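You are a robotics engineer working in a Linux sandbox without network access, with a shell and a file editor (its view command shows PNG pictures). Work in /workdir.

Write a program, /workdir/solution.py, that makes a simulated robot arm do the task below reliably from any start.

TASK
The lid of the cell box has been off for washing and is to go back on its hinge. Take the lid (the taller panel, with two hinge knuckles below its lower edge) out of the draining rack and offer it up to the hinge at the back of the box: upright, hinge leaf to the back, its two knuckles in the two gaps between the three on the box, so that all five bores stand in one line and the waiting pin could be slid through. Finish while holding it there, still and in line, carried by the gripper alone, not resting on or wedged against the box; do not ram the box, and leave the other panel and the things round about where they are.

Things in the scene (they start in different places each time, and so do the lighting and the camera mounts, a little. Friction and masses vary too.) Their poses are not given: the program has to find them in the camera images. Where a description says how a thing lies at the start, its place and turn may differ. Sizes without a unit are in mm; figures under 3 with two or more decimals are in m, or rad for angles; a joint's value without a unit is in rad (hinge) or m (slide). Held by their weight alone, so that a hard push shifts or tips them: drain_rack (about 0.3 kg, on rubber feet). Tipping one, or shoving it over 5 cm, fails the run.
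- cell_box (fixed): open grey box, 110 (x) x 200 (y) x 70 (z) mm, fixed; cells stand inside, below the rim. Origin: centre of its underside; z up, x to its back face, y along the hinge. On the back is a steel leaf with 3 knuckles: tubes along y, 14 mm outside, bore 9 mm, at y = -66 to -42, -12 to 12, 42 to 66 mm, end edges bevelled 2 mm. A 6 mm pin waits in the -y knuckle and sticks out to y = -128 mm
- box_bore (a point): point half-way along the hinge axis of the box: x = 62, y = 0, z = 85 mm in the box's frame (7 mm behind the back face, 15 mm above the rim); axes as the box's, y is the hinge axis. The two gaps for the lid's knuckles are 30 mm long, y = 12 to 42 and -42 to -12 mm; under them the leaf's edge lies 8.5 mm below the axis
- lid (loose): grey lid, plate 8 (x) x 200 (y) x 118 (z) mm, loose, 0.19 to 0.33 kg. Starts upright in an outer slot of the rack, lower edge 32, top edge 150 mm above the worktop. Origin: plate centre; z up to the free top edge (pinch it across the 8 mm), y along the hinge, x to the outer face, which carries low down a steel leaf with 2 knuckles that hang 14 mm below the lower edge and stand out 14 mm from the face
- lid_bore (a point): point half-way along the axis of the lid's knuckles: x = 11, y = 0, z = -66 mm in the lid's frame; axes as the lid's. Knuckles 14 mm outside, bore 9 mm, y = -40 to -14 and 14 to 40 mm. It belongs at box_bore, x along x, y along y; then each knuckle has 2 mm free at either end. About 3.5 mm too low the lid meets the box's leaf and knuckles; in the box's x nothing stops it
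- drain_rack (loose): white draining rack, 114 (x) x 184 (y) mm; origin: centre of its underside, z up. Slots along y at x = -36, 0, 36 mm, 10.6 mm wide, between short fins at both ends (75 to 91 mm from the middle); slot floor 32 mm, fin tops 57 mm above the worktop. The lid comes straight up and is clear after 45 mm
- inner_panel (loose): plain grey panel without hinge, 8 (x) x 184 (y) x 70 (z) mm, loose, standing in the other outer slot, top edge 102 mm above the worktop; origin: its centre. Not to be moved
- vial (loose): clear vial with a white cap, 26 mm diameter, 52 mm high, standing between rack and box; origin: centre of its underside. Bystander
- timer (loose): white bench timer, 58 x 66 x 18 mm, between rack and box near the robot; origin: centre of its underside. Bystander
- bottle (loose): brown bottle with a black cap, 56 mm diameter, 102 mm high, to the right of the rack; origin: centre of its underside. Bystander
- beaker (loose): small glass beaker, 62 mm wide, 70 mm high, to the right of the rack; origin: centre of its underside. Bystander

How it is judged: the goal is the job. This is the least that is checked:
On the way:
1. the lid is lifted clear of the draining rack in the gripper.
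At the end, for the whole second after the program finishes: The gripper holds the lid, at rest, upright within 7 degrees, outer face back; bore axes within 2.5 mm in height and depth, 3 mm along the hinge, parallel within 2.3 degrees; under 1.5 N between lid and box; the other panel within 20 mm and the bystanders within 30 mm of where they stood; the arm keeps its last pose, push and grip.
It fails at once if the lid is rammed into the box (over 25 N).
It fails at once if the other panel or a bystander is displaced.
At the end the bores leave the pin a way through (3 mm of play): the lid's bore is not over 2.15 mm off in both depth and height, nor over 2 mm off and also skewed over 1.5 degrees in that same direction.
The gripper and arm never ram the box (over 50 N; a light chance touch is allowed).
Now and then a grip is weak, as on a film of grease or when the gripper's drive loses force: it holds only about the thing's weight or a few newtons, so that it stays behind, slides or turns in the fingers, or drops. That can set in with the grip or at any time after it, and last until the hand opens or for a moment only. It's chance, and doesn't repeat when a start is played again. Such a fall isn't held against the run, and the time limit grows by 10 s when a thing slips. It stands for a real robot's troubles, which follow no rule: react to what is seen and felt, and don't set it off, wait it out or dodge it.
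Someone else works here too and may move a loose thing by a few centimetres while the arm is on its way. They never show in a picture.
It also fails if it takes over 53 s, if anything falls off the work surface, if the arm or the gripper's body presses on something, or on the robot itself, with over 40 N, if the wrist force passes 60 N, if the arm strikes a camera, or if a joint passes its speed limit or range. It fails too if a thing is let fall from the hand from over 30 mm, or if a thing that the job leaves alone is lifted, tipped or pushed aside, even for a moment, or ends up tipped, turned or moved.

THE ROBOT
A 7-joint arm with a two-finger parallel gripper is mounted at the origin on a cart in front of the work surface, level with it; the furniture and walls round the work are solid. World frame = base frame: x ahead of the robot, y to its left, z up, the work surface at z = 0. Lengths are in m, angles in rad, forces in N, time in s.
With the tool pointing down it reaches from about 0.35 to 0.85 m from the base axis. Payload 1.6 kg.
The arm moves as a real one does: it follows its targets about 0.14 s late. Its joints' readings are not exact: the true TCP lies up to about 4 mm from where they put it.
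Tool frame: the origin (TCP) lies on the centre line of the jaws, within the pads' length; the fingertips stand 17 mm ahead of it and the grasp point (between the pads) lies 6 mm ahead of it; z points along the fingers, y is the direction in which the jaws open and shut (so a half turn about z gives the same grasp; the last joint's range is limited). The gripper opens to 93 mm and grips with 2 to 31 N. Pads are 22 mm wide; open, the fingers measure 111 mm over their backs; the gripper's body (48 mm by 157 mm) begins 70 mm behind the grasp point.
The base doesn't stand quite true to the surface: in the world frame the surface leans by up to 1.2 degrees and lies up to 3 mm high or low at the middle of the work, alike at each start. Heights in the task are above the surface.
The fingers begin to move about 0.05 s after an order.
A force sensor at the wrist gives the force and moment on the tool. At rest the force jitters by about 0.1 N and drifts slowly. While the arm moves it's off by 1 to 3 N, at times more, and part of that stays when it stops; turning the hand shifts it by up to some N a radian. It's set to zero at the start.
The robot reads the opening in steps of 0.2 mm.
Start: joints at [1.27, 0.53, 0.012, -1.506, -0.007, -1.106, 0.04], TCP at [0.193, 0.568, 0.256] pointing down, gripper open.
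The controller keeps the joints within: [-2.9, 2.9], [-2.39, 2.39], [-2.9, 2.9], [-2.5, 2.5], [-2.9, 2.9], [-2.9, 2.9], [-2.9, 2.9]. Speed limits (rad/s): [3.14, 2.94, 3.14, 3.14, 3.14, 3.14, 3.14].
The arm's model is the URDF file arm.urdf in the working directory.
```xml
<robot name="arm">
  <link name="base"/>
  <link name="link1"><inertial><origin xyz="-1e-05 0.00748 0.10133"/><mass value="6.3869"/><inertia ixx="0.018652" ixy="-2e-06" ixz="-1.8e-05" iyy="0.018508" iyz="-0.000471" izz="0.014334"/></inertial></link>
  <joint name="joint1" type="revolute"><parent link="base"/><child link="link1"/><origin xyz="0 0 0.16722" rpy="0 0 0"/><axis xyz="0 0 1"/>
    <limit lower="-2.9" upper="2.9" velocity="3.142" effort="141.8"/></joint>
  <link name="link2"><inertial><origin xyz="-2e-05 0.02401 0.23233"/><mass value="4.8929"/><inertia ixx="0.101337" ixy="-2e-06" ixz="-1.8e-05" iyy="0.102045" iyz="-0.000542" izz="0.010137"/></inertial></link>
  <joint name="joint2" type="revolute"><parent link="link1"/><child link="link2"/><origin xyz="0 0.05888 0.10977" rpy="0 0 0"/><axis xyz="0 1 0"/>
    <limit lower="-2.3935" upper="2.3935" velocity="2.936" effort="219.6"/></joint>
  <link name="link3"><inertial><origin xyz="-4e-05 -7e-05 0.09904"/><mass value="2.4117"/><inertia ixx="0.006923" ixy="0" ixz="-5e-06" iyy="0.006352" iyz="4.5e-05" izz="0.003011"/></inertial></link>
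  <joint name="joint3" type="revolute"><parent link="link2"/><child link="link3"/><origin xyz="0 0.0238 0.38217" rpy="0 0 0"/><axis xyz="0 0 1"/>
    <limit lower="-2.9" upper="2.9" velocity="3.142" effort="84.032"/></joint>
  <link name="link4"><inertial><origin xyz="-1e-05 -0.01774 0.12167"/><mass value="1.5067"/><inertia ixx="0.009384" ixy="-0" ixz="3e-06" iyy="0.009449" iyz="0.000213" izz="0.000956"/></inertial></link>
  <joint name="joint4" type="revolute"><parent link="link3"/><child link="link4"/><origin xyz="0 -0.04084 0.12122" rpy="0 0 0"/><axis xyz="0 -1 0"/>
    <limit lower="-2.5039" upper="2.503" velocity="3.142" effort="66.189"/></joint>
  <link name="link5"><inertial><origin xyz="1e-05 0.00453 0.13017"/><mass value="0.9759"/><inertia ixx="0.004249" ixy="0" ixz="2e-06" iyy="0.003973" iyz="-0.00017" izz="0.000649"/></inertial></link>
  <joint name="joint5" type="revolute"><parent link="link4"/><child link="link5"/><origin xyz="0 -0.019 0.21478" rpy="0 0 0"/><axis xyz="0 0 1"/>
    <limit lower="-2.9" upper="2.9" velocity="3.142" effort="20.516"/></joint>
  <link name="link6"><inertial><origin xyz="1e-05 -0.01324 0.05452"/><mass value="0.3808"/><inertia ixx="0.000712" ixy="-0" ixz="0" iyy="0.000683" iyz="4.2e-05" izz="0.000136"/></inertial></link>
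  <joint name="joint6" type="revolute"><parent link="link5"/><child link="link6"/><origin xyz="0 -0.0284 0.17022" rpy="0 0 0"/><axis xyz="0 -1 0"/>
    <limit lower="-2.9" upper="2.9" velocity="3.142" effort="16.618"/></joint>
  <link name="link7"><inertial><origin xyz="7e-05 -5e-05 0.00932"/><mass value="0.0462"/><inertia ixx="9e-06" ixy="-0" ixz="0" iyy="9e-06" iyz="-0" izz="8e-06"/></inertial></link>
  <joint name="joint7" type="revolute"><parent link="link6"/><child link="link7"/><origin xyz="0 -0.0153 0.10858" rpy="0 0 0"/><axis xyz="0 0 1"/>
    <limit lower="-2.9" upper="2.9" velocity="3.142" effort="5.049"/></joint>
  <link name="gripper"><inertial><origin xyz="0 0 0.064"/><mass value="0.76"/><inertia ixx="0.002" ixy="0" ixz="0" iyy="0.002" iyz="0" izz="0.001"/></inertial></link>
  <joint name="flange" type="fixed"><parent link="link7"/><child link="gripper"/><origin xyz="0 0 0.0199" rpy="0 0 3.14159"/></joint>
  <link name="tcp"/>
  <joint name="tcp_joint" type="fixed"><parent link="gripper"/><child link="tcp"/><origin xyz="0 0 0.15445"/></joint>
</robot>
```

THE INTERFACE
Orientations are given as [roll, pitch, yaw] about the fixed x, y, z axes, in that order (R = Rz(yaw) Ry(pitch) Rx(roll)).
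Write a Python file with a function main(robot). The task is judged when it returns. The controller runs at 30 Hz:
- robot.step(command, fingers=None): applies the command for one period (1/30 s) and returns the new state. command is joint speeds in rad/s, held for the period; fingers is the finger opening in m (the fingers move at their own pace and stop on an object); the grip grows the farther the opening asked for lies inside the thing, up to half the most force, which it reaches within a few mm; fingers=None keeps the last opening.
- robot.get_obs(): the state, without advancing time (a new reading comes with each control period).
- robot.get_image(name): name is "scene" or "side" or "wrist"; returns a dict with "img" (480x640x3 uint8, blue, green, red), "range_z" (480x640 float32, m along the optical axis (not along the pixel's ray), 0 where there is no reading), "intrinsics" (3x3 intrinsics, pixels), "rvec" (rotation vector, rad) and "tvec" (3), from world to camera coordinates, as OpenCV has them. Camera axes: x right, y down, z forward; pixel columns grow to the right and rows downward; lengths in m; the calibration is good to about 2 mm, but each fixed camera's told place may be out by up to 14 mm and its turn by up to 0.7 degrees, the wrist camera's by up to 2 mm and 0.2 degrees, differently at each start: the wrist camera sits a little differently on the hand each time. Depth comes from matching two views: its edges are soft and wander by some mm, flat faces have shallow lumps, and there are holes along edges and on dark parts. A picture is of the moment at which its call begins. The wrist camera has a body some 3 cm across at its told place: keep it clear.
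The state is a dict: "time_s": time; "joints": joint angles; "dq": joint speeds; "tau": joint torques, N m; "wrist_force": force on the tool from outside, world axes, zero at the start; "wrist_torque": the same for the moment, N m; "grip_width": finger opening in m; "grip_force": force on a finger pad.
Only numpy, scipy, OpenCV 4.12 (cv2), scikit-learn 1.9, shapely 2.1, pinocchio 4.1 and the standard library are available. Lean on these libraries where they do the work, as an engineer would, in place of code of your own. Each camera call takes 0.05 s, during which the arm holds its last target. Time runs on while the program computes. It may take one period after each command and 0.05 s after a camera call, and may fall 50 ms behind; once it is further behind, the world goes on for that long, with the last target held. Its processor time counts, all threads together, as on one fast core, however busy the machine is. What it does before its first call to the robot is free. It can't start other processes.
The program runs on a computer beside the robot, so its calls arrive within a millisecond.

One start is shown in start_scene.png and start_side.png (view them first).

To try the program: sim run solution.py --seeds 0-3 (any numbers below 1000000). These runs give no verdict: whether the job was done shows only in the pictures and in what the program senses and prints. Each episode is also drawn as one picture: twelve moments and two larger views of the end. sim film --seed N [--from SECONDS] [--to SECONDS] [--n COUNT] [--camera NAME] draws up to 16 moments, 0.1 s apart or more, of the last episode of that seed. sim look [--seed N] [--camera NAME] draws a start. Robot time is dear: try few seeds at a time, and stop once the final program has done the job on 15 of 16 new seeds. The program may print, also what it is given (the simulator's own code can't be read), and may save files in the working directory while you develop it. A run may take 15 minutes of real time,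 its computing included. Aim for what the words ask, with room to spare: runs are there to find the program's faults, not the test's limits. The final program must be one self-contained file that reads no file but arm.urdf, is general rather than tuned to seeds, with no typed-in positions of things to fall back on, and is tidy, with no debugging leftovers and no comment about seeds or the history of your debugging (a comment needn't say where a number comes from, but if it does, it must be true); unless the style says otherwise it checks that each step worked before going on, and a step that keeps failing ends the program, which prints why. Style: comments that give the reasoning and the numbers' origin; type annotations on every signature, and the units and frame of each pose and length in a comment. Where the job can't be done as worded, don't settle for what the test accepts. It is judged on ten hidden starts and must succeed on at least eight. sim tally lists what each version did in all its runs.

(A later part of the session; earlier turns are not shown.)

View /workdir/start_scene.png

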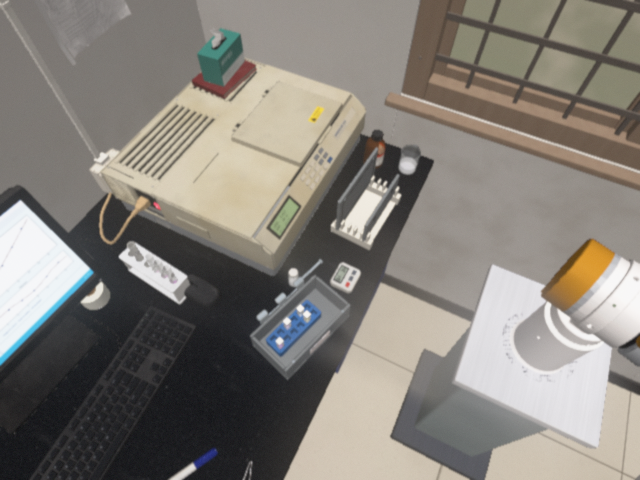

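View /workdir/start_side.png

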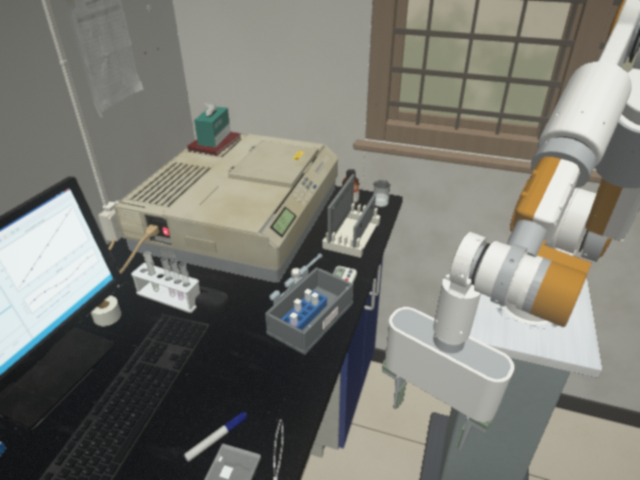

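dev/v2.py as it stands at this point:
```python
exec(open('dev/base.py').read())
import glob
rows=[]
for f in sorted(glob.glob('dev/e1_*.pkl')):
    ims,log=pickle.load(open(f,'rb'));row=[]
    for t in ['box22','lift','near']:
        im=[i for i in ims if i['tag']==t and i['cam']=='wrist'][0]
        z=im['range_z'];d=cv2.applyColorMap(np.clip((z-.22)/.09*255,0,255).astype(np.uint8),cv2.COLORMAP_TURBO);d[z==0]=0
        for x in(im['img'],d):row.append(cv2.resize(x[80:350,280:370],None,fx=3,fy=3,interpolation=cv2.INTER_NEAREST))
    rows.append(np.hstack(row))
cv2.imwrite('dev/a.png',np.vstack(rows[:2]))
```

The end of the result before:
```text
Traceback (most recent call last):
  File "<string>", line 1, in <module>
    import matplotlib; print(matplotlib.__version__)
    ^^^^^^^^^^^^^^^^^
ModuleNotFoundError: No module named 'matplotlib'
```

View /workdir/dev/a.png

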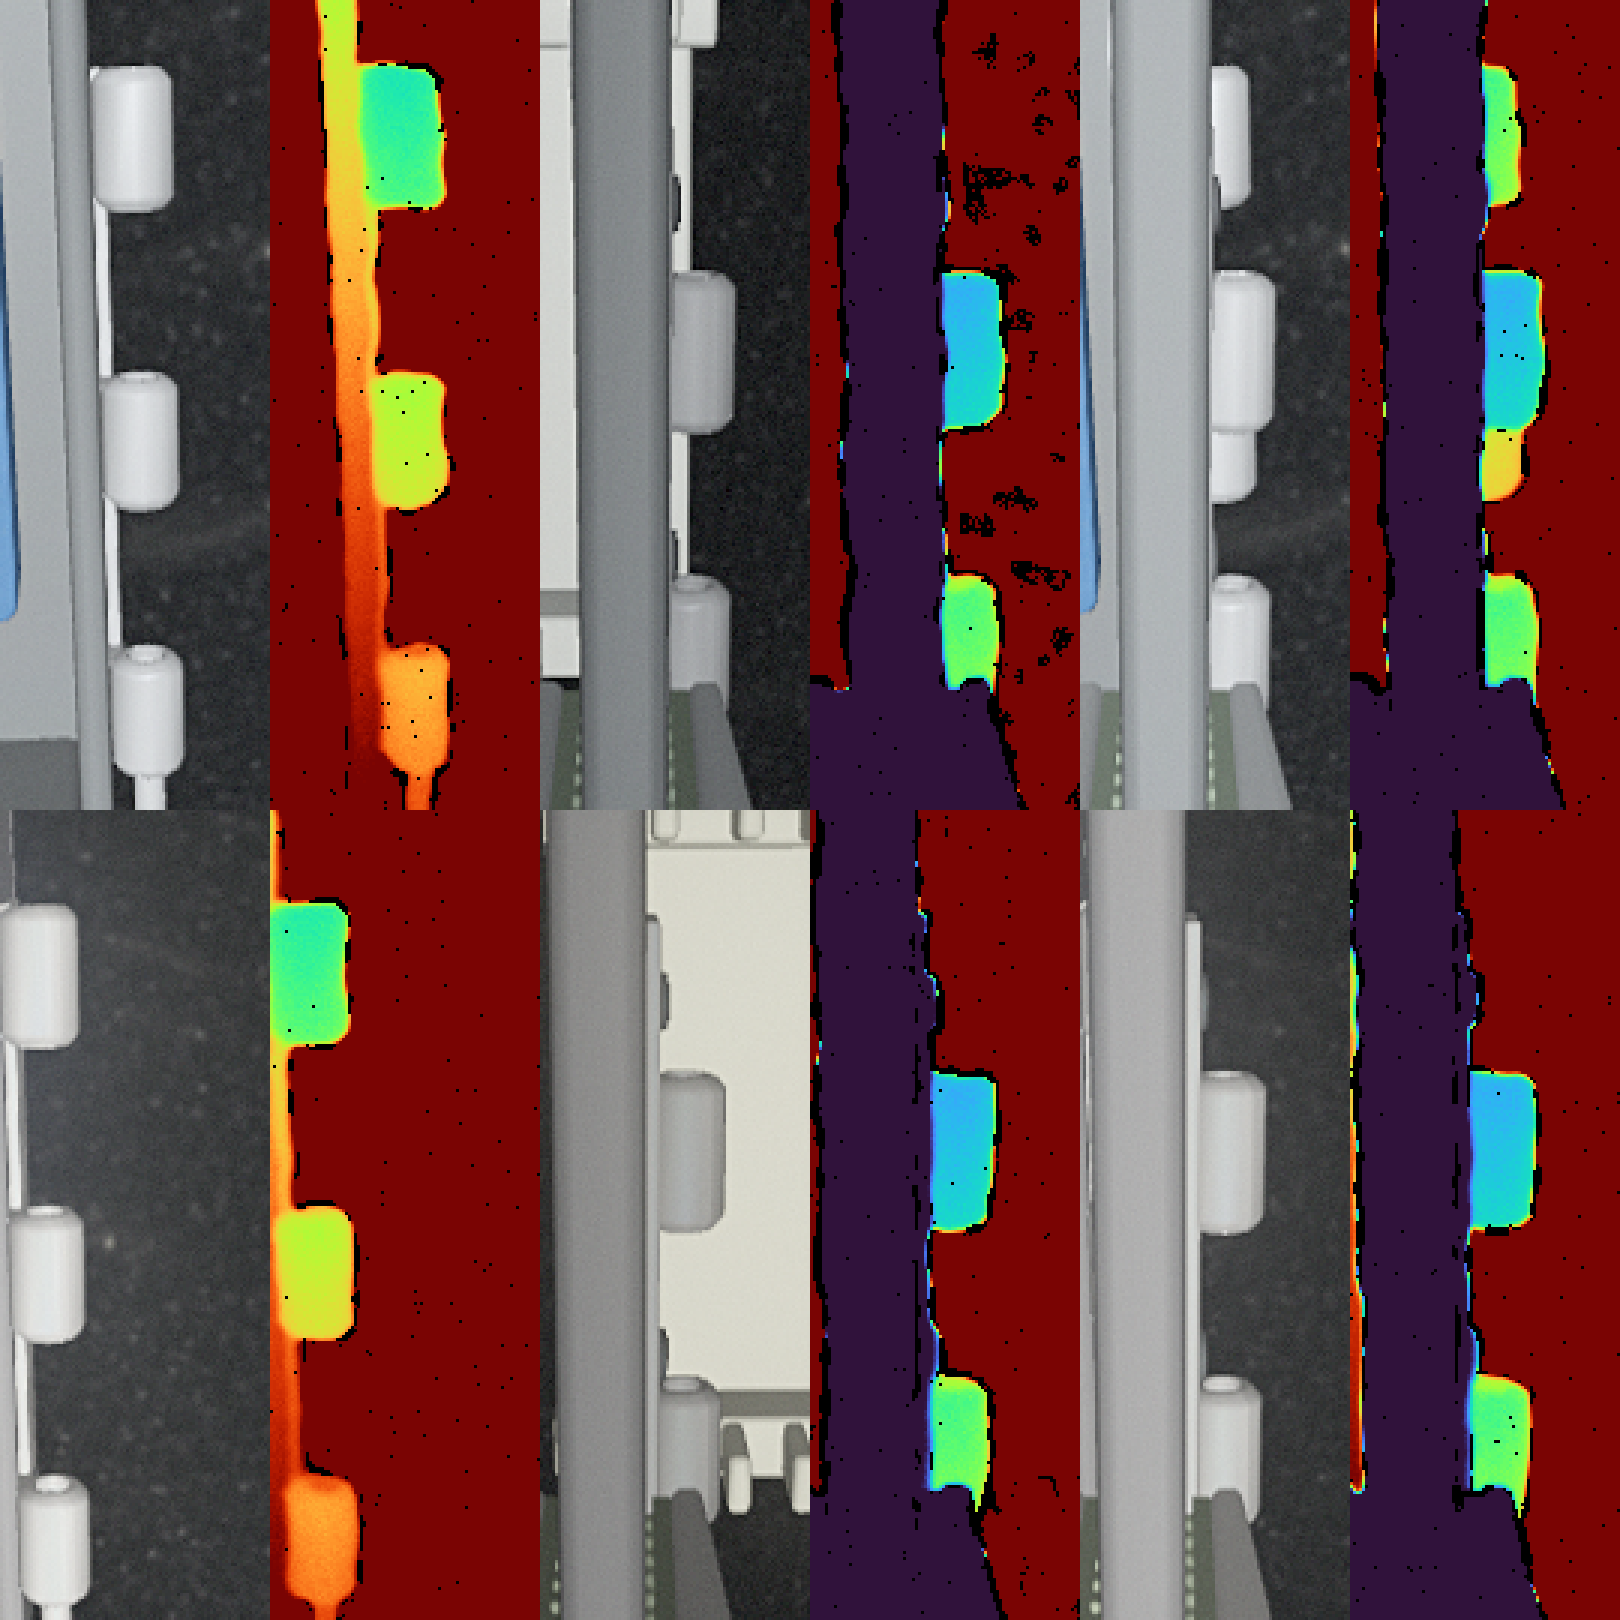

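```bash
cd /workdir; cat > dev/v3.py <<'E'
exec(open('dev/base.py').read())
import glob
np.set_printoptions(precision=2,suppress=True,linewidth=200)
ims,log=pickle.load(open('dev/e1_580_540.pkl','rb'))
g=lambda t:[i for i in ims if i['tag']==t and i['cam']=='wrist'][0]
out=[]
for t in('box22','pre','lift'):
    im=g(t);T=np.linalg.inv(fk(im['obs']['joints']));P=cloud(im)@T[:3,:3].T+T[:3,3];print(im['range_z'][im['range_z']>0].min())
    P=P[(P[:,2]<.03)&(abs(P[:,0])<.04)]*1000
    I=np.zeros((500,640,3),np.uint8);u=(P[:,1]*4+320).astype(int);v=(P[:,2]*4+360).astype(int);k=(u>=0)&(u<640)&(v>=0)&(v<500)
    for z in range(-80,30,10):cv2.line(I,(0,z*4+360),(640,z*4+360),(70,70,70));cv2.putText(I,str(z),(0,z*4+360),0,.4,(255,255,255))
    I[v[k],u[k]]=cv2.applyColorMap(np.clip(P[k,0]*3+128,0,255).astype(np.uint8),cv2.COLORMAP_TURBO)[:,0]
    out.append(I)
cv2.imwrite('dev/a.png',np.hstack(out))
im=g('lid25');P=cloud(im);print(plane(P))
for x in np.arange(.59,.70,.01):
    k=(P[:,0]>x)&(P[:,0]<x+.01)
    if k.any():print(round(x,2),round(np.percentile(P[k,2],98),3),end='; ')
print()
for o,q in log[::6]:
    print(round(o['time_s'],2),(fk(o['joints'])[:3,3]-fk(q)[:3,3])*1000,fk(q)[:3,3]*1000,o['wrist_force'],o['wrist_torque']*100,round(o['grip_force'],1),round(o['grip_width']*1000,1))
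E
python3 dev/v3.py
```

View /workdir/dev/a.png

```text
0.07299063
0.0716452
0.072014906
[-0.01  0.    0.01]
0.59 0.318; 0.6 0.246; 0.61 0.136; 0.62 0.144; 0.63 0.152; 0.64 0.156; 0.65 0.159; 0.66 0.164; 0.67 0.164; 0.68 0.164; 0.69 0.163; 
0.72 [-0.01  0.03  0.02] [193.1  568.03 255.03] [-0.16  0.01 -0.34] [-0.3  -0.4  -0.02] 0.0 93.3
0.92 [-5.38  2.98  0.48] [199.01 564.91 254.57] [-0.33 -0.5  -0.18] [0.62 2.15 0.09] 0.0 93.3
1.12 [-19.11  10.7    1.9 ] [225.09 551.09 252.53] [-0.19  0.17  0.34] [ 1.75  3.36 -0.74] 0.0 93.3
1.32 [-35.03  18.95   3.44] [276.25 524.01 248.53] [-1.13 -0.94 -0.38] [ 1.83  3.4  -0.29] 0.0 93.3
1.52 [-48.04  25.88   5.44] [348.22 485.92 242.89] [ 0.76  0.84 -0.82] [2.14 1.51 0.02] 0.0 93.3
1.72 [-54.36  28.65   5.81] [430.84 442.18 236.42] [ 0.11 -0.65 -1.31] [ 0.52  1.42 -0.07] 0.0 93.3
1.92 [-51.7   27.14   5.58] [511.27 399.6  230.13] [-1.13 -0.8   1.29] [-0.7  -0.87  0.3 ] 0.0 93.3
2.12 [-41.12  21.16   4.24] [577.21 364.69 224.97] [ 0.42  0.45 -0.84] [-1.74 -2.99 -0.16] 0.0 93.3
2.32 [-25.43  12.39   2.2 ] [620.09 341.99 221.61] [ 0.78 -0.22 -0.45] [-2.33 -4.48 -0.26] 0.0 93.3
2.52 [-9.55  3.67  0.32] [638.37 332.31 220.18] [ 0.42 -0.54  0.15] [-2.75 -4.69  0.32] 0.0 93.3
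2.72 [-1.05 -0.    0.37] [640.65 331.11 220.  ] [ 0.06 -0.1  -0.29] [-0.74 -2.04  0.14] 0.0 93.3
2.92 [-0.42  0.18  1.17] [640.65 331.11 220.  ] [0.14 0.03 0.02] [-0.7  -0.81 -0.48] 0.0 93.3
3.12 [-0.18  0.28  1.14] [640.65 331.11 220.  ] [ 0.09 -0.06  0.04] [-0.5   0.29  0.04] 0.0 93.3
3.37 [-0.13  0.29  2.13] [640.64 331.11 218.46] [0.15 0.02 0.05] [-0.11 -0.17  0.67] 0.0 93.3
3.57 [ 0.9   0.62 13.1 ] [640.65 331.11 203.21] [0.02 0.31 0.61] [-0.75 -1.02 -0.16] 0.0 93.3
3.77 [ 0.29  0.15 19.31] [640.65 331.11 175.01] [-0.67  0.59  0.2 ] [-0.35 -0.33  0.25] 0.0 93.3
3.97 [-0.21 -0.16 14.86] [640.65 331.11 149.75] [ 0.23  0.25 -0.2 ] [ 0.14 -0.3   0.09] 0.0 93.3
4.17 [-0.31 -0.23  4.31] [640.65 331.11 140.21] [-1.02  0.11 -0.37] [-0.75 -0.25  0.33] 0.0 93.3
4.37 [0.22 0.05 0.81] [640.65 331.11 140.  ] [ 0.12 -0.17 -0.05] [ 0.15 -0.44 -0.26] 0.0 93.3
4.57 [0.34 0.02 0.77] [640.65 331.11 140.  ] [0.2  0.02 0.13] [-0.29 -0.46  0.49] 0.0 93.3
4.82 [ 0.23 -0.04  0.64] [640.65 331.11 140.04] [0.24 0.06 0.14] [-0.47  0.07 -0.07] 0.0 93.3
5.02 [-0.33 -0.36 -8.2 ] [640.65 331.11 149.54] [-0.12  0.2  -0.7 ] [-0.43 -0.27 -0.66] 0.0 93.3
5.22 [ -0.53  -0.59 -22.6 ] [640.65 331.11 181.41] [ 0.08 -0.23 -1.6 ] [ 0.18 -0.22 -0.43] 0.0 93.3
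5.42 [  0.47  -0.3  -23.75] [640.65 331.11 221.22] [-0.89  0.75 -0.19] [-0.52 -0.14  0.12] 0.0 93.3
5.62 [  1.01  -0.17 -11.35] [640.65 331.11 246.1 ] [-0.08 -0.04  0.71] [-0.22  0.45  0.26] 0.0 93.3
5.82 [ 0.67 -0.19  0.06] [640.64 331.1  250.  ] [ 0.14 -0.02  0.08] [ 0.11 -0.31 -0.39] 0.0 93.3
6.02 [1.32 3.52 0.38] [639.31 327.05 250.  ] [0.02 0.25 0.03] [ 1.35 -1.31  0.32] 0.0 93.3
6.22 [ 4.17 13.24 -0.76] [633.45 309.14 250.  ] [ 0.28  0.17 -0.2 ] [ 2.03 -1.69 -0.17] 0.0 93.3
6.42 [ 7.9  24.02  0.2 ] [621.94 274.04 250.  ] [ 0.05  0.15 -0.27] [ 1.87 -1.46  0.2 ] 0.0 93.3
6.62 [10.84 32.84  0.54] [605.76 224.66 250.  ] [-0.09 -1.05 -0.76] [ 1.65 -1.48  0.09] 0.0 93.3
6.82 [12.17 36.81  1.04] [587.18 167.96 250.  ] [2.01 0.76 0.61] [ 0.31 -0.67  0.27] 0.0 93.3
7.02 [11.52 34.95  1.39] [569.09 112.77 250.  ] [ 0.74  0.18 -0.06] [-0.95  0.33 -0.1 ] 0.0 93.3
7.22 [ 9.05 27.75  1.51] [554.27  67.53 250.  ] [ 0.31  0.05 -0.05] [-1.99 -0.35  0.75] 0.0 93.3
7.42 [ 5.41 17.01  1.46] [544.62  38.1  250.  ] [ 0.17 -0.88 -0.23] [-3.15  0.17  0.02] 0.0 93.3
7.62 [2.22 6.5  0.98] [540.51  25.56 250.  ] [ 0.2  -0.74  0.43] [-2.65  0.52  0.23] 0.0 93.3
7.82 [0.34 0.7  0.35] [540.  24. 250.] [-0.05  0.01  0.15] [-1.65  0.28  0.3 ] 0.0 93.3
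8.02 [0.16 0.32 0.26] [540.  24. 250.] [-0.05 -0.04  0.04] [-0.26 -0.37  0.41] 0.0 93.3
8.22 [0.08 0.08 0.38] [540.  24. 250.] [ 0.03 -0.01  0.01] [-0.07 -0.29  0.22] 0.0 93.3
8.47 [ 0.07 -0.14  1.57] [540.    24.   248.85] [0.26 0.05 0.04] [-0.   -0.38  0.11] 0.0 93.3
8.67 [ 0.42 -0.12  9.94] [540.    24.   237.41] [0.3  0.13 0.34] [-0.32 -0.34 -0.33] 0.0 93.3
8.87 [ 0.13 -0.05 14.53] [540.    24.   216.26] [-0.01 -0.03  0.61] [-0.84 -0.34 -0.42] 0.0 93.3
9.07 [-0.27 -0.   11.16] [540.    24.   197.31] [ 0.24 -0.56 -0.15] [-0.5  -0.31  0.41] 0.0 93.3
9.27 [-0.31 -0.08  3.35] [540.    24.   190.16] [ 0.18 -0.12 -0.43] [-0.77 -0.91  0.32] 0.0 93.3
9.47 [ 0.17 -0.08  0.65] [540.  24. 190.] [0.03 0.07 0.06] [-0.81 -0.28  0.47] 0.0 93.3
9.67 [ 0.25 -0.08  0.6 ] [540.  24. 190.] [-0.02  0.14  0.17] [-0.42 -0.4  -0.  ] 0.0 93.3
9.92 [ 0.14 -0.09  0.56] [540.01  24.   189.98] [-0.   -0.23  0.14] [-0.56 -0.58 -0.22] 0.0 93.3
10.12 [-1.59  0.19  3.11] [541.96  23.74 187.15] [ 0.1  -0.27  0.  ] [0.08 0.44 0.14] 0.0 51.3
10.32 [-2.75  0.27  3.69] [545.67  23.24 181.75] [ 0.24 -0.1  -0.42] [-0.45 -0.07  0.17] 0.0 40.1
10.52 [-0.58 -0.08  0.2 ] [546.56  23.12 180.44] [ 0.2   0.07 -0.33] [-0.57 -1.08 -0.17] 0.0 39.9
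10.72 [ 0.64 -0.04  5.88] [546.56  23.12 174.38] [0.15 0.43 0.19] [-0.38  0.32  0.08] 0.0 39.9
10.92 [ 1.01 -0.03 12.76] [546.56  23.12 157.36] [-0.1  -0.09  0.94] [-0.24 -0.24 -0.  ] 0.0 39.9
11.12 [-0.14 -0.12  8.03] [546.56  23.12 143.05] [-0.78  0.31  0.03] [-0.97 -0.72  0.12] 0.0 39.9
11.32 [-0.27 -0.14  0.69] [546.56  23.12 140.47] [-0.11  0.07  0.02] [-0.18 -0.74  0.34] 0.0 39.9
11.52 [ 0.25 -0.11  0.37] [546.56  23.12 140.47] [ 0.14 -0.12  0.  ] [-0.6  -0.94  0.18] 0.0 39.9
11.77 [ 0.2  -0.11  0.49] [546.56  23.12 140.47] [-0.08  0.07  0.12] [-0.3  -0.04 -0.19] 0.0 25.7
11.97 [ 0.01 -0.11  0.48] [546.56  23.12 140.47] [-0.63  0.31  0.98] [ 7.3  17.43 -1.42] 15.4 8.0
12.17 [ 0.01 -0.11  0.48] [546.56  23.12 140.47] [-0.52  0.54  0.81] [ 8.36 17.6  -0.67] 15.4 8.0
12.37 [ 0.01 -0.11  0.49] [546.56  23.12 140.47] [-0.64  0.26  0.79] [ 7.69 17.04 -1.  ] 15.4 8.0
12.62 [ 0.01 -0.11 -0.37] [546.56  23.12 141.32] [-0.32  0.42  0.73] [ 7.37 16.65 -1.07] 15.4 8.0
12.82 [-1.4  -0.25 -8.26] [546.56  23.12 151.17] [-0.24  0.32 -3.25] [ 2.3   2.7  -0.62] 15.5 8.0
13.02 [ -0.55  -0.29 -16.18] [546.56  23.12 174.61] [ 0.08  0.06 -3.26] [ 2.94 -0.13 -0.16] 15.5 8.0
13.22 [  0.02  -0.19 -20.8 ] [546.56  23.12 207.55] [ 0.03 -0.36 -3.64] [2.41 0.48 0.11] 15.5 8.0
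13.42 [  0.19  -0.16 -20.13] [546.56  23.12 241.3 ] [-0.31 -0.11 -3.01] [ 2.81  0.61 -0.35] 15.5 8.0
13.62 [  0.35  -0.14 -13.7 ] [546.56  23.12 266.78] [ 0.17 -0.85 -2.05] [ 2.41  0.88 -0.08] 15.5 8.0
13.82 [ 0.32 -0.07 -5.26] [546.56  23.12 278.85] [ 0.05 -0.33 -2.59] [ 2.25  0.62 -0.01] 15.5 8.0
14.02 [ 0.02 -0.05 -0.44] [546.56  23.12 280.47] [-0.17 -0.3  -2.96] [ 2.28  1.15 -0.04] 15.5 8.0
14.22 [-0.21 -0.05 -0.11] [546.56  23.12 280.47] [ 0.01  0.08 -3.17] [ 2.22  0.37 -0.03] 15.5 8.0
14.42 [-0.06 -0.04  0.15] [546.56  23.12 280.47] [ 0.25  0.12 -3.17] [2.2  0.16 0.06] 15.5 8.0
14.72 [-0.12 -0.47  0.42] [546.69  23.56 280.47] [ 0.29  0.1  -3.17] [2.42 1.07 0.15] 15.5 8.0
14.92 [-1.28 -4.97  0.96] [548.37  29.04 280.46] [-0.53 -0.25 -3.08] [-0.63  1.74  0.39] 15.5 8.0
15.12 [ -3.2  -11.12   1.02] [553.02  44.27 280.44] [-0.63 -0.2  -2.6 ] [-0.86  1.18 -0.16] 15.5 8.0
15.32 [ -5.36 -17.85   0.61] [561.08  70.67 280.4 ] [-0.71 -0.3  -2.15] [-1.58  1.08 -0.2 ] 15.5 8.0
15.52 [ -7.21 -23.81   0.58] [572.19 107.04 280.34] [-0.32 -0.8  -2.82] [-0.6   0.85 -0.12] 15.5 8.0
15.72 [ -8.57 -27.86   0.56] [585.42 150.32 280.27] [ 0.89  0.13 -2.72] [ 1.22  1.33 -0.2 ] 15.5 8.0
15.92 [ -9.09 -29.05   0.48] [599.46 196.31 280.2 ] [ 0.23  1.33 -2.93] [ 1.52 -0.04 -0.36] 15.5 8.0
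16.12 [ -8.7  -27.24   0.28] [612.92 240.36 280.14] [-0.71  0.41 -3.3 ] [ 3.64 -0.25 -0.5 ] 15.5 8.0
16.32 [ -7.47 -22.64  -0.02] [624.46 278.13 280.08] [ 0.01  0.11 -2.48] [ 5.77 -1.3  -0.63] 15.5 8.0
16.52 [ -5.62 -16.    -0.38] [633.08 306.33 280.04] [ 0.06 -0.55 -2.66] [ 5.82 -0.49 -0.35] 15.5 8.0
16.72 [-3.48 -8.6  -0.7 ] [638.29 323.4  280.01] [-0.38 -0.11 -2.95] [ 7.75 -1.03 -0.57] 15.5 8.0
16.92 [-1.37 -3.19 -0.11] [640.39 330.29 280.  ] [ 0.3  -0.31 -2.36] [ 6.06 -1.2   0.02] 15.5 8.0
17.12 [-0.15 -0.5   0.7 ] [640.65 331.11 280.  ] [ 0.06  0.34 -3.03] [3.84 0.38 0.01] 15.5 8.0
17.32 [-0.   -0.36  0.97] [640.65 331.11 280.  ] [-0.16 -0.04 -3.08] [ 2.33  0.63 -0.13] 15.5 8.0
17.52 [ 0.03 -0.18  0.75] [640.65 331.11 280.  ] [-0.02 -0.11 -2.88] [2.51 0.62 0.13] 15.5 8.0
17.87 [ 0.03 -0.05  1.65] [640.64 331.11 278.94] [ 0.27  0.09 -3.05] [ 2.54  0.2  -0.01] 15.5 8.0
18.07 [0.75 0.37 9.37] [640.65 331.11 268.46] [ 0.15 -0.03 -2.18] [ 3.05 -0.51 -0.14] 15.5 8.0
18.27 [ 0.17  0.11 13.47] [640.65 331.11 249.07] [-0.07  0.09 -2.72] [ 2.69  0.99 -0.27] 15.5 8.0
18.47 [-0.19  0.01 10.5 ] [640.65 331.11 231.7 ] [ 0.4   0.48 -2.52] [ 3.48  0.06 -1.24] 15.5 8.0
18.67 [-0.26  0.02  3.28] [640.65 331.11 225.15] [ 0.31 -0.21 -3.25] [ 2.57  0.39 -0.52] 15.5 8.0
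18.87 [0.08 0.2  0.78] [640.65 331.11 225.  ] [ 0.14  0.17 -2.91] [2.76 0.05 0.54] 15.5 8.0
19.07 [0.11 0.22 0.7 ] [640.65 331.11 225.  ] [-0.13 -0.   -2.71] [ 2.84 -0.18  0.23] 15.5 8.0
```

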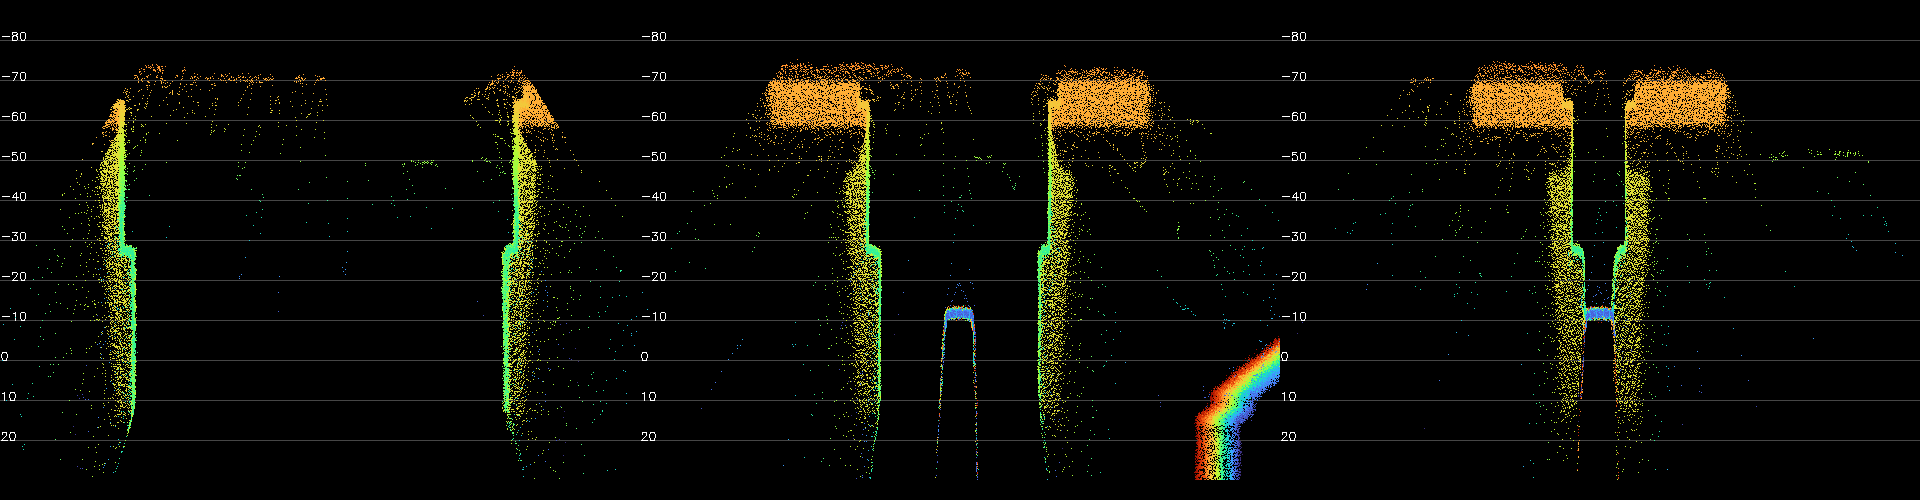

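```bash
cd /workdir; cat > dev/fit.py <<'E'
from dataclasses import dataclass
def inv(T):return pose(T[:3,:3].T,-T[:3,:3].T@T[:3,3])
def apply(T,P):return P@T[:3,:3].T+T[:3,3]
@dataclass
class Part:
    corners:np.ndarray
    crest:np.ndarray
    xmin:float
def tube(y0,y1,r=.007,b=.002):
    a=np.linspace(0,2*np.pi,24,endpoint=False)
    return np.vstack([np.c_[rr*np.cos(a),np.full(24,y),rr*np.sin(a)] for y,rr in((y0,r-b),(y0+b,r),(y1-b,r),(y1,r-b))])
def knuckle(y0,y1):
    x,y=np.meshgrid(np.arange(0,.0031,.001),np.arange(y0+.005,y1-.0049,.001))
    return Part(tube(y0,y1),np.c_[x.ravel(),y.ravel(),np.sqrt(.007**2-x.ravel()**2)],-.001)
BOX=[knuckle(-.066,-.042),knuckle(-.012,.012),knuckle(.042,.066)]
PIN=tube(-.128,-.066,.003,0)
x,y=np.meshgrid([-.012,-.011,-.010],np.arange(-.094,.095,.002))
PLATE=Part(np.array([[x,y,z] for x in(-.015,-.007) for y in(-.1,.1) for z in(.007,.1235)]),np.c_[x.ravel(),y.ravel(),np.full(x.size,.125)],-1)
LID=[knuckle(-.040,-.014),knuckle(.014,.040),PLATE]
class View:
    def __init__(s,im):
        s.K=im['intrinsics'];s.T=campose(im);s.z=im['range_z'];s.g=cv2.GaussianBlur(cv2.cvtColor(im['img'],cv2.COLOR_BGR2GRAY).astype(np.float32),(0,0),.7)
        s.near=cv2.erode(np.where(s.z>0,s.z,9).astype(np.float32),np.ones((5,5)))
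    def proj(s,P):
        C=apply(inv(s.T),P);return C[:,:2]/C[:,2:]*s.K[0,0]+s.K[:2,2],C[:,2]
    def rays(s,uv):return np.c_[(uv-s.K[:2,2])/s.K[0,0],np.ones(len(uv))]@s.T[:3,:3].T
def at(img,uv,fill=0):
    return ndimage.map_coordinates(img,[uv[...,1],uv[...,0]],order=0,cval=fill)
def shadow(v,hulls):
    m=np.zeros((480,640),np.uint8)
    for P in hulls:cv2.fillConvexPoly(m,cv2.convexHull(np.round(v.proj(P)[0]).astype(np.int32)),1)
    return cv2.dilate(m,np.ones((5,5),np.uint8))
def outline(v,T,part):
    uv,z=v.proj(apply(T,part.corners));i=cv2.convexHull(uv.astype(np.float32),returnPoints=False).ravel();j=np.roll(i,-1)
    d=uv[j]-uv[i];L=np.linalg.norm(d,axis=1);s=np.r_[0,np.cumsum(L)];t=np.arange(0,s[-1],2.);k=np.searchsorted(s,t,'right')-1
    f=((t-s[k])/L[k])[:,None];a=(1-f)/z[i[k],None];b=f/z[j[k],None]
    P=(a*part.corners[i[k]]+b*part.corners[j[k]])/(a+b);tan=d[k]/L[k,None]
    ok=P[:,0]>part.xmin
    return apply(T,P[ok]),tan[ok]
def edges(v,T,part,hidden,reach):
    P,tan=outline(v,T,part);uv,z=v.proj(P);n=np.c_[tan[:,1],-tan[:,0]]
    ok=(at(hidden,uv,1)==0)&(at(v.near,uv)>z-.02)&(uv>reach+2).all(1)&(uv<np.array([638,478])-reach).all(1)
    P,tan,uv,z,n=P[ok],tan[ok],uv[ok],z[ok],n[ok]
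    s=np.arange(-reach-1,reach+1.01,.5);S=uv[:,None]+s[:,None]*n[:,None]
    prof=ndimage.map_coordinates(v.g,[S[...,1],S[...,0]],order=1)
    G=np.abs(prof[:,2:]-prof[:,:-2]);s=s[1:-1];k=G[:,1:-1].argmax(1)+1;r=np.arange(len(k))
    a,b,c=G[r,k-1],G[r,k],G[r,k+1];ok=(b>6)&(b>=a)&(b>=c)
    off=s[k]+.25*(a-c)/np.minimum(a-2*b+c,-1e-6)
    hit=uv+off[:,None]*n;N=np.cross(v.rays(hit),v.rays(hit+tan));N/=np.linalg.norm(N,axis=1,keepdims=True)
    return P[ok],N[ok],((v.T[:3,3]-P)*N).sum(1)[ok],uv[ok],hit[ok]
def depths(v,T,part,hidden,gate):
    P=apply(T,part.crest);uv,z=v.proj(P);m=at(v.z,uv);ok=(np.abs(m-z)<gate)&(at(hidden,uv,1)==0)&(at(v.near,uv)>z-.02)
    N=np.tile(T[:3,2],(len(P),1));r=(v.rays(np.round(uv))*m[:,None]+v.T[:3,3]-P)@T[:3,2]
    return P[ok],N[ok],r[ok],uv[ok]
def fit(v,T,parts,others,sig,sched=((8,.008),(6,.006),(4,.004),(3,.003),(2,.003)),dbg=None):
    T0=T.copy()
    for reach,gate in sched:
        rows=[];info=[]
        for p in parts:
            hid=shadow(v,others+[apply(T,o.corners) for o in parts if o is not p])
            e=edges(v,T,p,hid,reach);d=depths(v,T,p,hid*(p is not PLATE),gate)
            rows+=[(*e[:3],np.full(len(e[0]),.0002)),(*d[:3],np.full(len(d[0]),.0006))];info.append((e,d))
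        P,N,r,sg=(np.concatenate(c) for c in zip(*rows))
        P=apply(inv(T),P);N=N@T[:3,:3];A=np.c_[N,np.cross(P,N)]/sg[:,None];b=r/sg
        D=inv(T)@T0;x0=np.r_[D[:3,3],pin.log3(D[:3,:3])];W=np.diag(1/np.array(sig)**2);x=np.zeros(6);w=np.ones(len(b))
        for _ in range(8):
            x=np.linalg.solve(A.T@(A*w[:,None])+W,A.T@(w*b)+W@x0);w=1/(1+((A@x-b)/1.5)**2)
        T=T@pose(pin.exp3(x[3:]),x[:3])
    return T,info
E
cat > dev/t2.py <<'E'
exec(open('dev/base.py').read());exec(open('dev/fit.py').read())
import glob
np.set_printoptions(precision=2,suppress=True,linewidth=200)
def show(T):return np.r_[T[:3,3]*1000,Rot.from_matrix(T[:3,:3]).as_euler('xyz',degrees=True)]
def draw(im,infos):
    I=cv2.resize(im['img'],None,fx=4,fy=4,interpolation=cv2.INTER_CUBIC)
    for info in infos:
      for e,d in info:
        for p in e[3]:cv2.circle(I,tuple(((p+.5)*4-.5).round().astype(int)),1,(0,0,255),-1)
        for p in e[4]:cv2.circle(I,tuple(((p+.5)*4-.5).round().astype(int)),1,(0,255,0),-1)
        for p in d[3]:cv2.circle(I,tuple(((p+.5)*4-.5).round().astype(int)),1,(255,0,0),-1)
    return I[300:1500,1060:1460]
def rep(info):return ' | '.join(f"e{len(e[2])} {np.std(e[2])*1000:.2f} d{len(d[2])} {np.mean(d[2])*1000:.2f}+-{np.std(d[2])*1000:.2f}" if len(d[2]) and len(e[2]) else '-' for e,d in info)
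pics=[]
for f in sorted(glob.glob('dev/e1_*.pkl')):
    ims,log=pickle.load(open(f,'rb'));g=lambda t:[i for i in ims if i['tag']==t and i['cam']=='wrist'][0]
    im=g('box22');P=cloud(im);c=plane(P);print(f,c*1000);h=P[:,2]-P[:,:2]@c[:2]-c[2]
    t=fk(im['obs']['joints']);Q=P[(h>.085)&(h<.1)&(np.linalg.norm(P[:,:2]-t[:2,3],axis=1)<.09)];m=Q.mean(0);u=np.linalg.svd(Q[:,:2]-m[:2],full_matrices=False)[2][0];u*=np.sign(u[1])
    s=(Q[:,:2]-m[:2])@u;m[:2]+=u*(s.max()-.066);m[2]-=.006
    B=pose(Rot.from_euler('z',np.arctan2(-u[0],u[1])).as_matrix(),m);print('init',show(B))
    sig=[.01,.01,.01,.05,1e-4,.05]
    for tag in('box14','box22'):
        t0=time.process_time();B,info=fit(View(g(tag)),B,BOX,[apply(B,PIN)],sig);print(tag,show(B),rep(info),time.process_time()-t0)
    pics.append(draw(g('box22'),[info]))
    H=pose(np.array([[0,1,0],[1,0,0],[0,0,-1.]]),[0,.011,.125-.012])
    for tag in('lift','over','near'):
        im=g(tag);t=fk(im['obs']['joints']);v=View(im)
        L,li=fit(v,t@H,LID,[apply(B,p.corners) for p in BOX] if tag!='lift' else [],[.01,.01,.01,.05,.05,.05]);H=inv(t)@L;print(tag,show(np.array([[0,1,0,0],[1,0,0,0],[0,0,-1.,0],[0,0,0,1]])@H),rep(li))
        if tag!='lift':
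            B2,bi=fit(v,B,BOX,[apply(L,p.corners) for p in LID]+[apply(B,PIN)],[.002,.002,.002,.003,1e-4,.003],sched=((4,.004),(3,.003),(2,.003)));print('   box',show(B2),rep(bi))
    pics.append(draw(im,[li,bi]))
cv2.imwrite('dev/a.png',np.hstack(pics[:4]))
E
python3 dev/t2.py
```

View /workdir/dev/a.png

```text
dev/e1_512_532.pkl [-16.7    8.51  10.05]
init [580.93 352.    87.47   0.     0.   -16.06]
box14 [581.13 351.29  88.35   0.11   0.   -16.12] e39 0.14 d43 -0.09+-0.59 | e47 0.10 d58 -0.21+-0.65 | e52 0.08 d60 0.03+-0.70 0.10542709000000006
box22 [581.19 351.74  88.21   0.18   0.   -16.1 ] e28 0.12 d56 0.02+-0.68 | e35 0.09 d59 -0.16+-0.72 | e37 0.11 d60 0.16+-0.68 0.09666174800000005
lift [  10.4    -1.16 -113.16    0.16    0.35    0.03] e30 0.13 d40 -0.04+-0.63 | e40 0.10 d68 -0.23+-0.67 | e395 0.22 d191 0.10+-0.61
over [  10.4    -1.14 -113.13    0.19    0.32    0.01] e19 0.06 d6 -0.12+-0.46 | e37 0.09 d20 -0.09+-0.52 | e375 0.26 d192 -0.08+-0.54
   box [581.18 352.18  88.14   0.05   0.   -16.13] - | - | e24 0.11 d4 -0.42+-0.61
near [  10.4    -1.23 -113.22    0.31    0.33    0.03] e24 0.08 d5 -0.34+-0.36 | e34 0.09 d31 -0.20+-0.41 | e359 0.23 d192 0.02+-0.57
   box [581.25 351.75  87.87   0.31  -0.   -16.06] - | e15 0.10 d28 -0.11+-0.79 | e30 0.09 d28 0.14+-0.76
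dev/e1_552_480.pkl [-13.95   7.38   8.78]
init [603.67 375.07  87.19   0.     0.    15.87]
box14 [603.27 374.96  87.87   0.62  -0.    15.95] e38 0.18 d45 -0.06+-0.54 | e47 0.12 d60 0.13+-0.61 | e52 0.06 d59 -0.04+-0.67 0.0934710470000002
box22 [603.52 375.23  87.83   0.55  -0.    15.99] e28 0.15 d53 0.04+-0.63 | e35 0.10 d60 0.01+-0.60 | e37 0.11 d60 0.07+-0.57 0.08155354700000039
lift [   8.99    0.57 -113.19   -0.05    0.19    0.2 ] e22 0.35 d43 -0.08+-0.59 | e40 0.12 d68 -0.00+-0.67 | e374 0.22 d189 0.03+-0.59
over [   8.75    0.47 -113.3    -0.03    0.13   -0.04] e31 0.12 d41 -0.26+-0.60 | e40 0.10 d68 -0.19+-0.62 | e379 0.23 d189 0.10+-0.55
   box [603.52 375.23  87.83   0.55  -0.    15.99] - | - | -
near [   8.75    0.47 -113.25   -0.05    0.13   -0.02] e31 0.11 d41 0.08+-0.69 | e40 0.10 d68 -0.11+-0.68 | e322 0.25 d189 0.01+-0.63
   box [603.52 375.23  87.83   0.55  -0.    15.99] - | - | -
dev/e1_580_540.pkl [-11.7    7.42   7.  ]
init [646.9  315.73  85.86   0.     0.   -13.58]
box14 [646.71 315.68  86.45   0.19   0.   -13.64] e37 0.11 d42 -0.11+-0.61 | e46 0.09 d60 0.01+-0.69 | e50 0.08 d60 0.03+-0.64 0.06335499599999972
box22 [647.16 316.16  86.55   0.14   0.   -13.62] e28 0.11 d53 -0.05+-0.65 | e33 0.10 d60 -0.04+-0.74 | e36 0.10 d59 -0.05+-0.68 0.049012085000000205
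lift [  10.35   -4.38 -113.43    0.16    0.16   -0.16] e11 0.30 d19 -0.52+-0.96 | e18 0.27 d60 -0.07+-0.73 | e387 0.23 d183 0.05+-0.62
over [  10.34   -1.68 -113.39    0.07    0.14   -0.05] e11 0.30 d5 -0.14+-0.56 | e16 0.39 d41 -0.09+-0.90 | e330 0.26 d182 -0.03+-0.61
   box [647.48 316.55  86.65   0.2   -0.   -13.61] - | - | e25 0.11 d50 0.04+-0.67
near [  10.35   -6.47 -113.54    0.12    0.15   -0.06] e9 0.44 d20 -0.39+-0.73 | e19 0.16 d67 -0.24+-0.86 | e302 0.24 d182 -0.04+-0.60
   box [647.18 316.04  86.48   0.1    0.   -13.62] - | e18 0.08 d60 0.04+-0.75 | e27 0.07 d58 -0.09+-0.72
```

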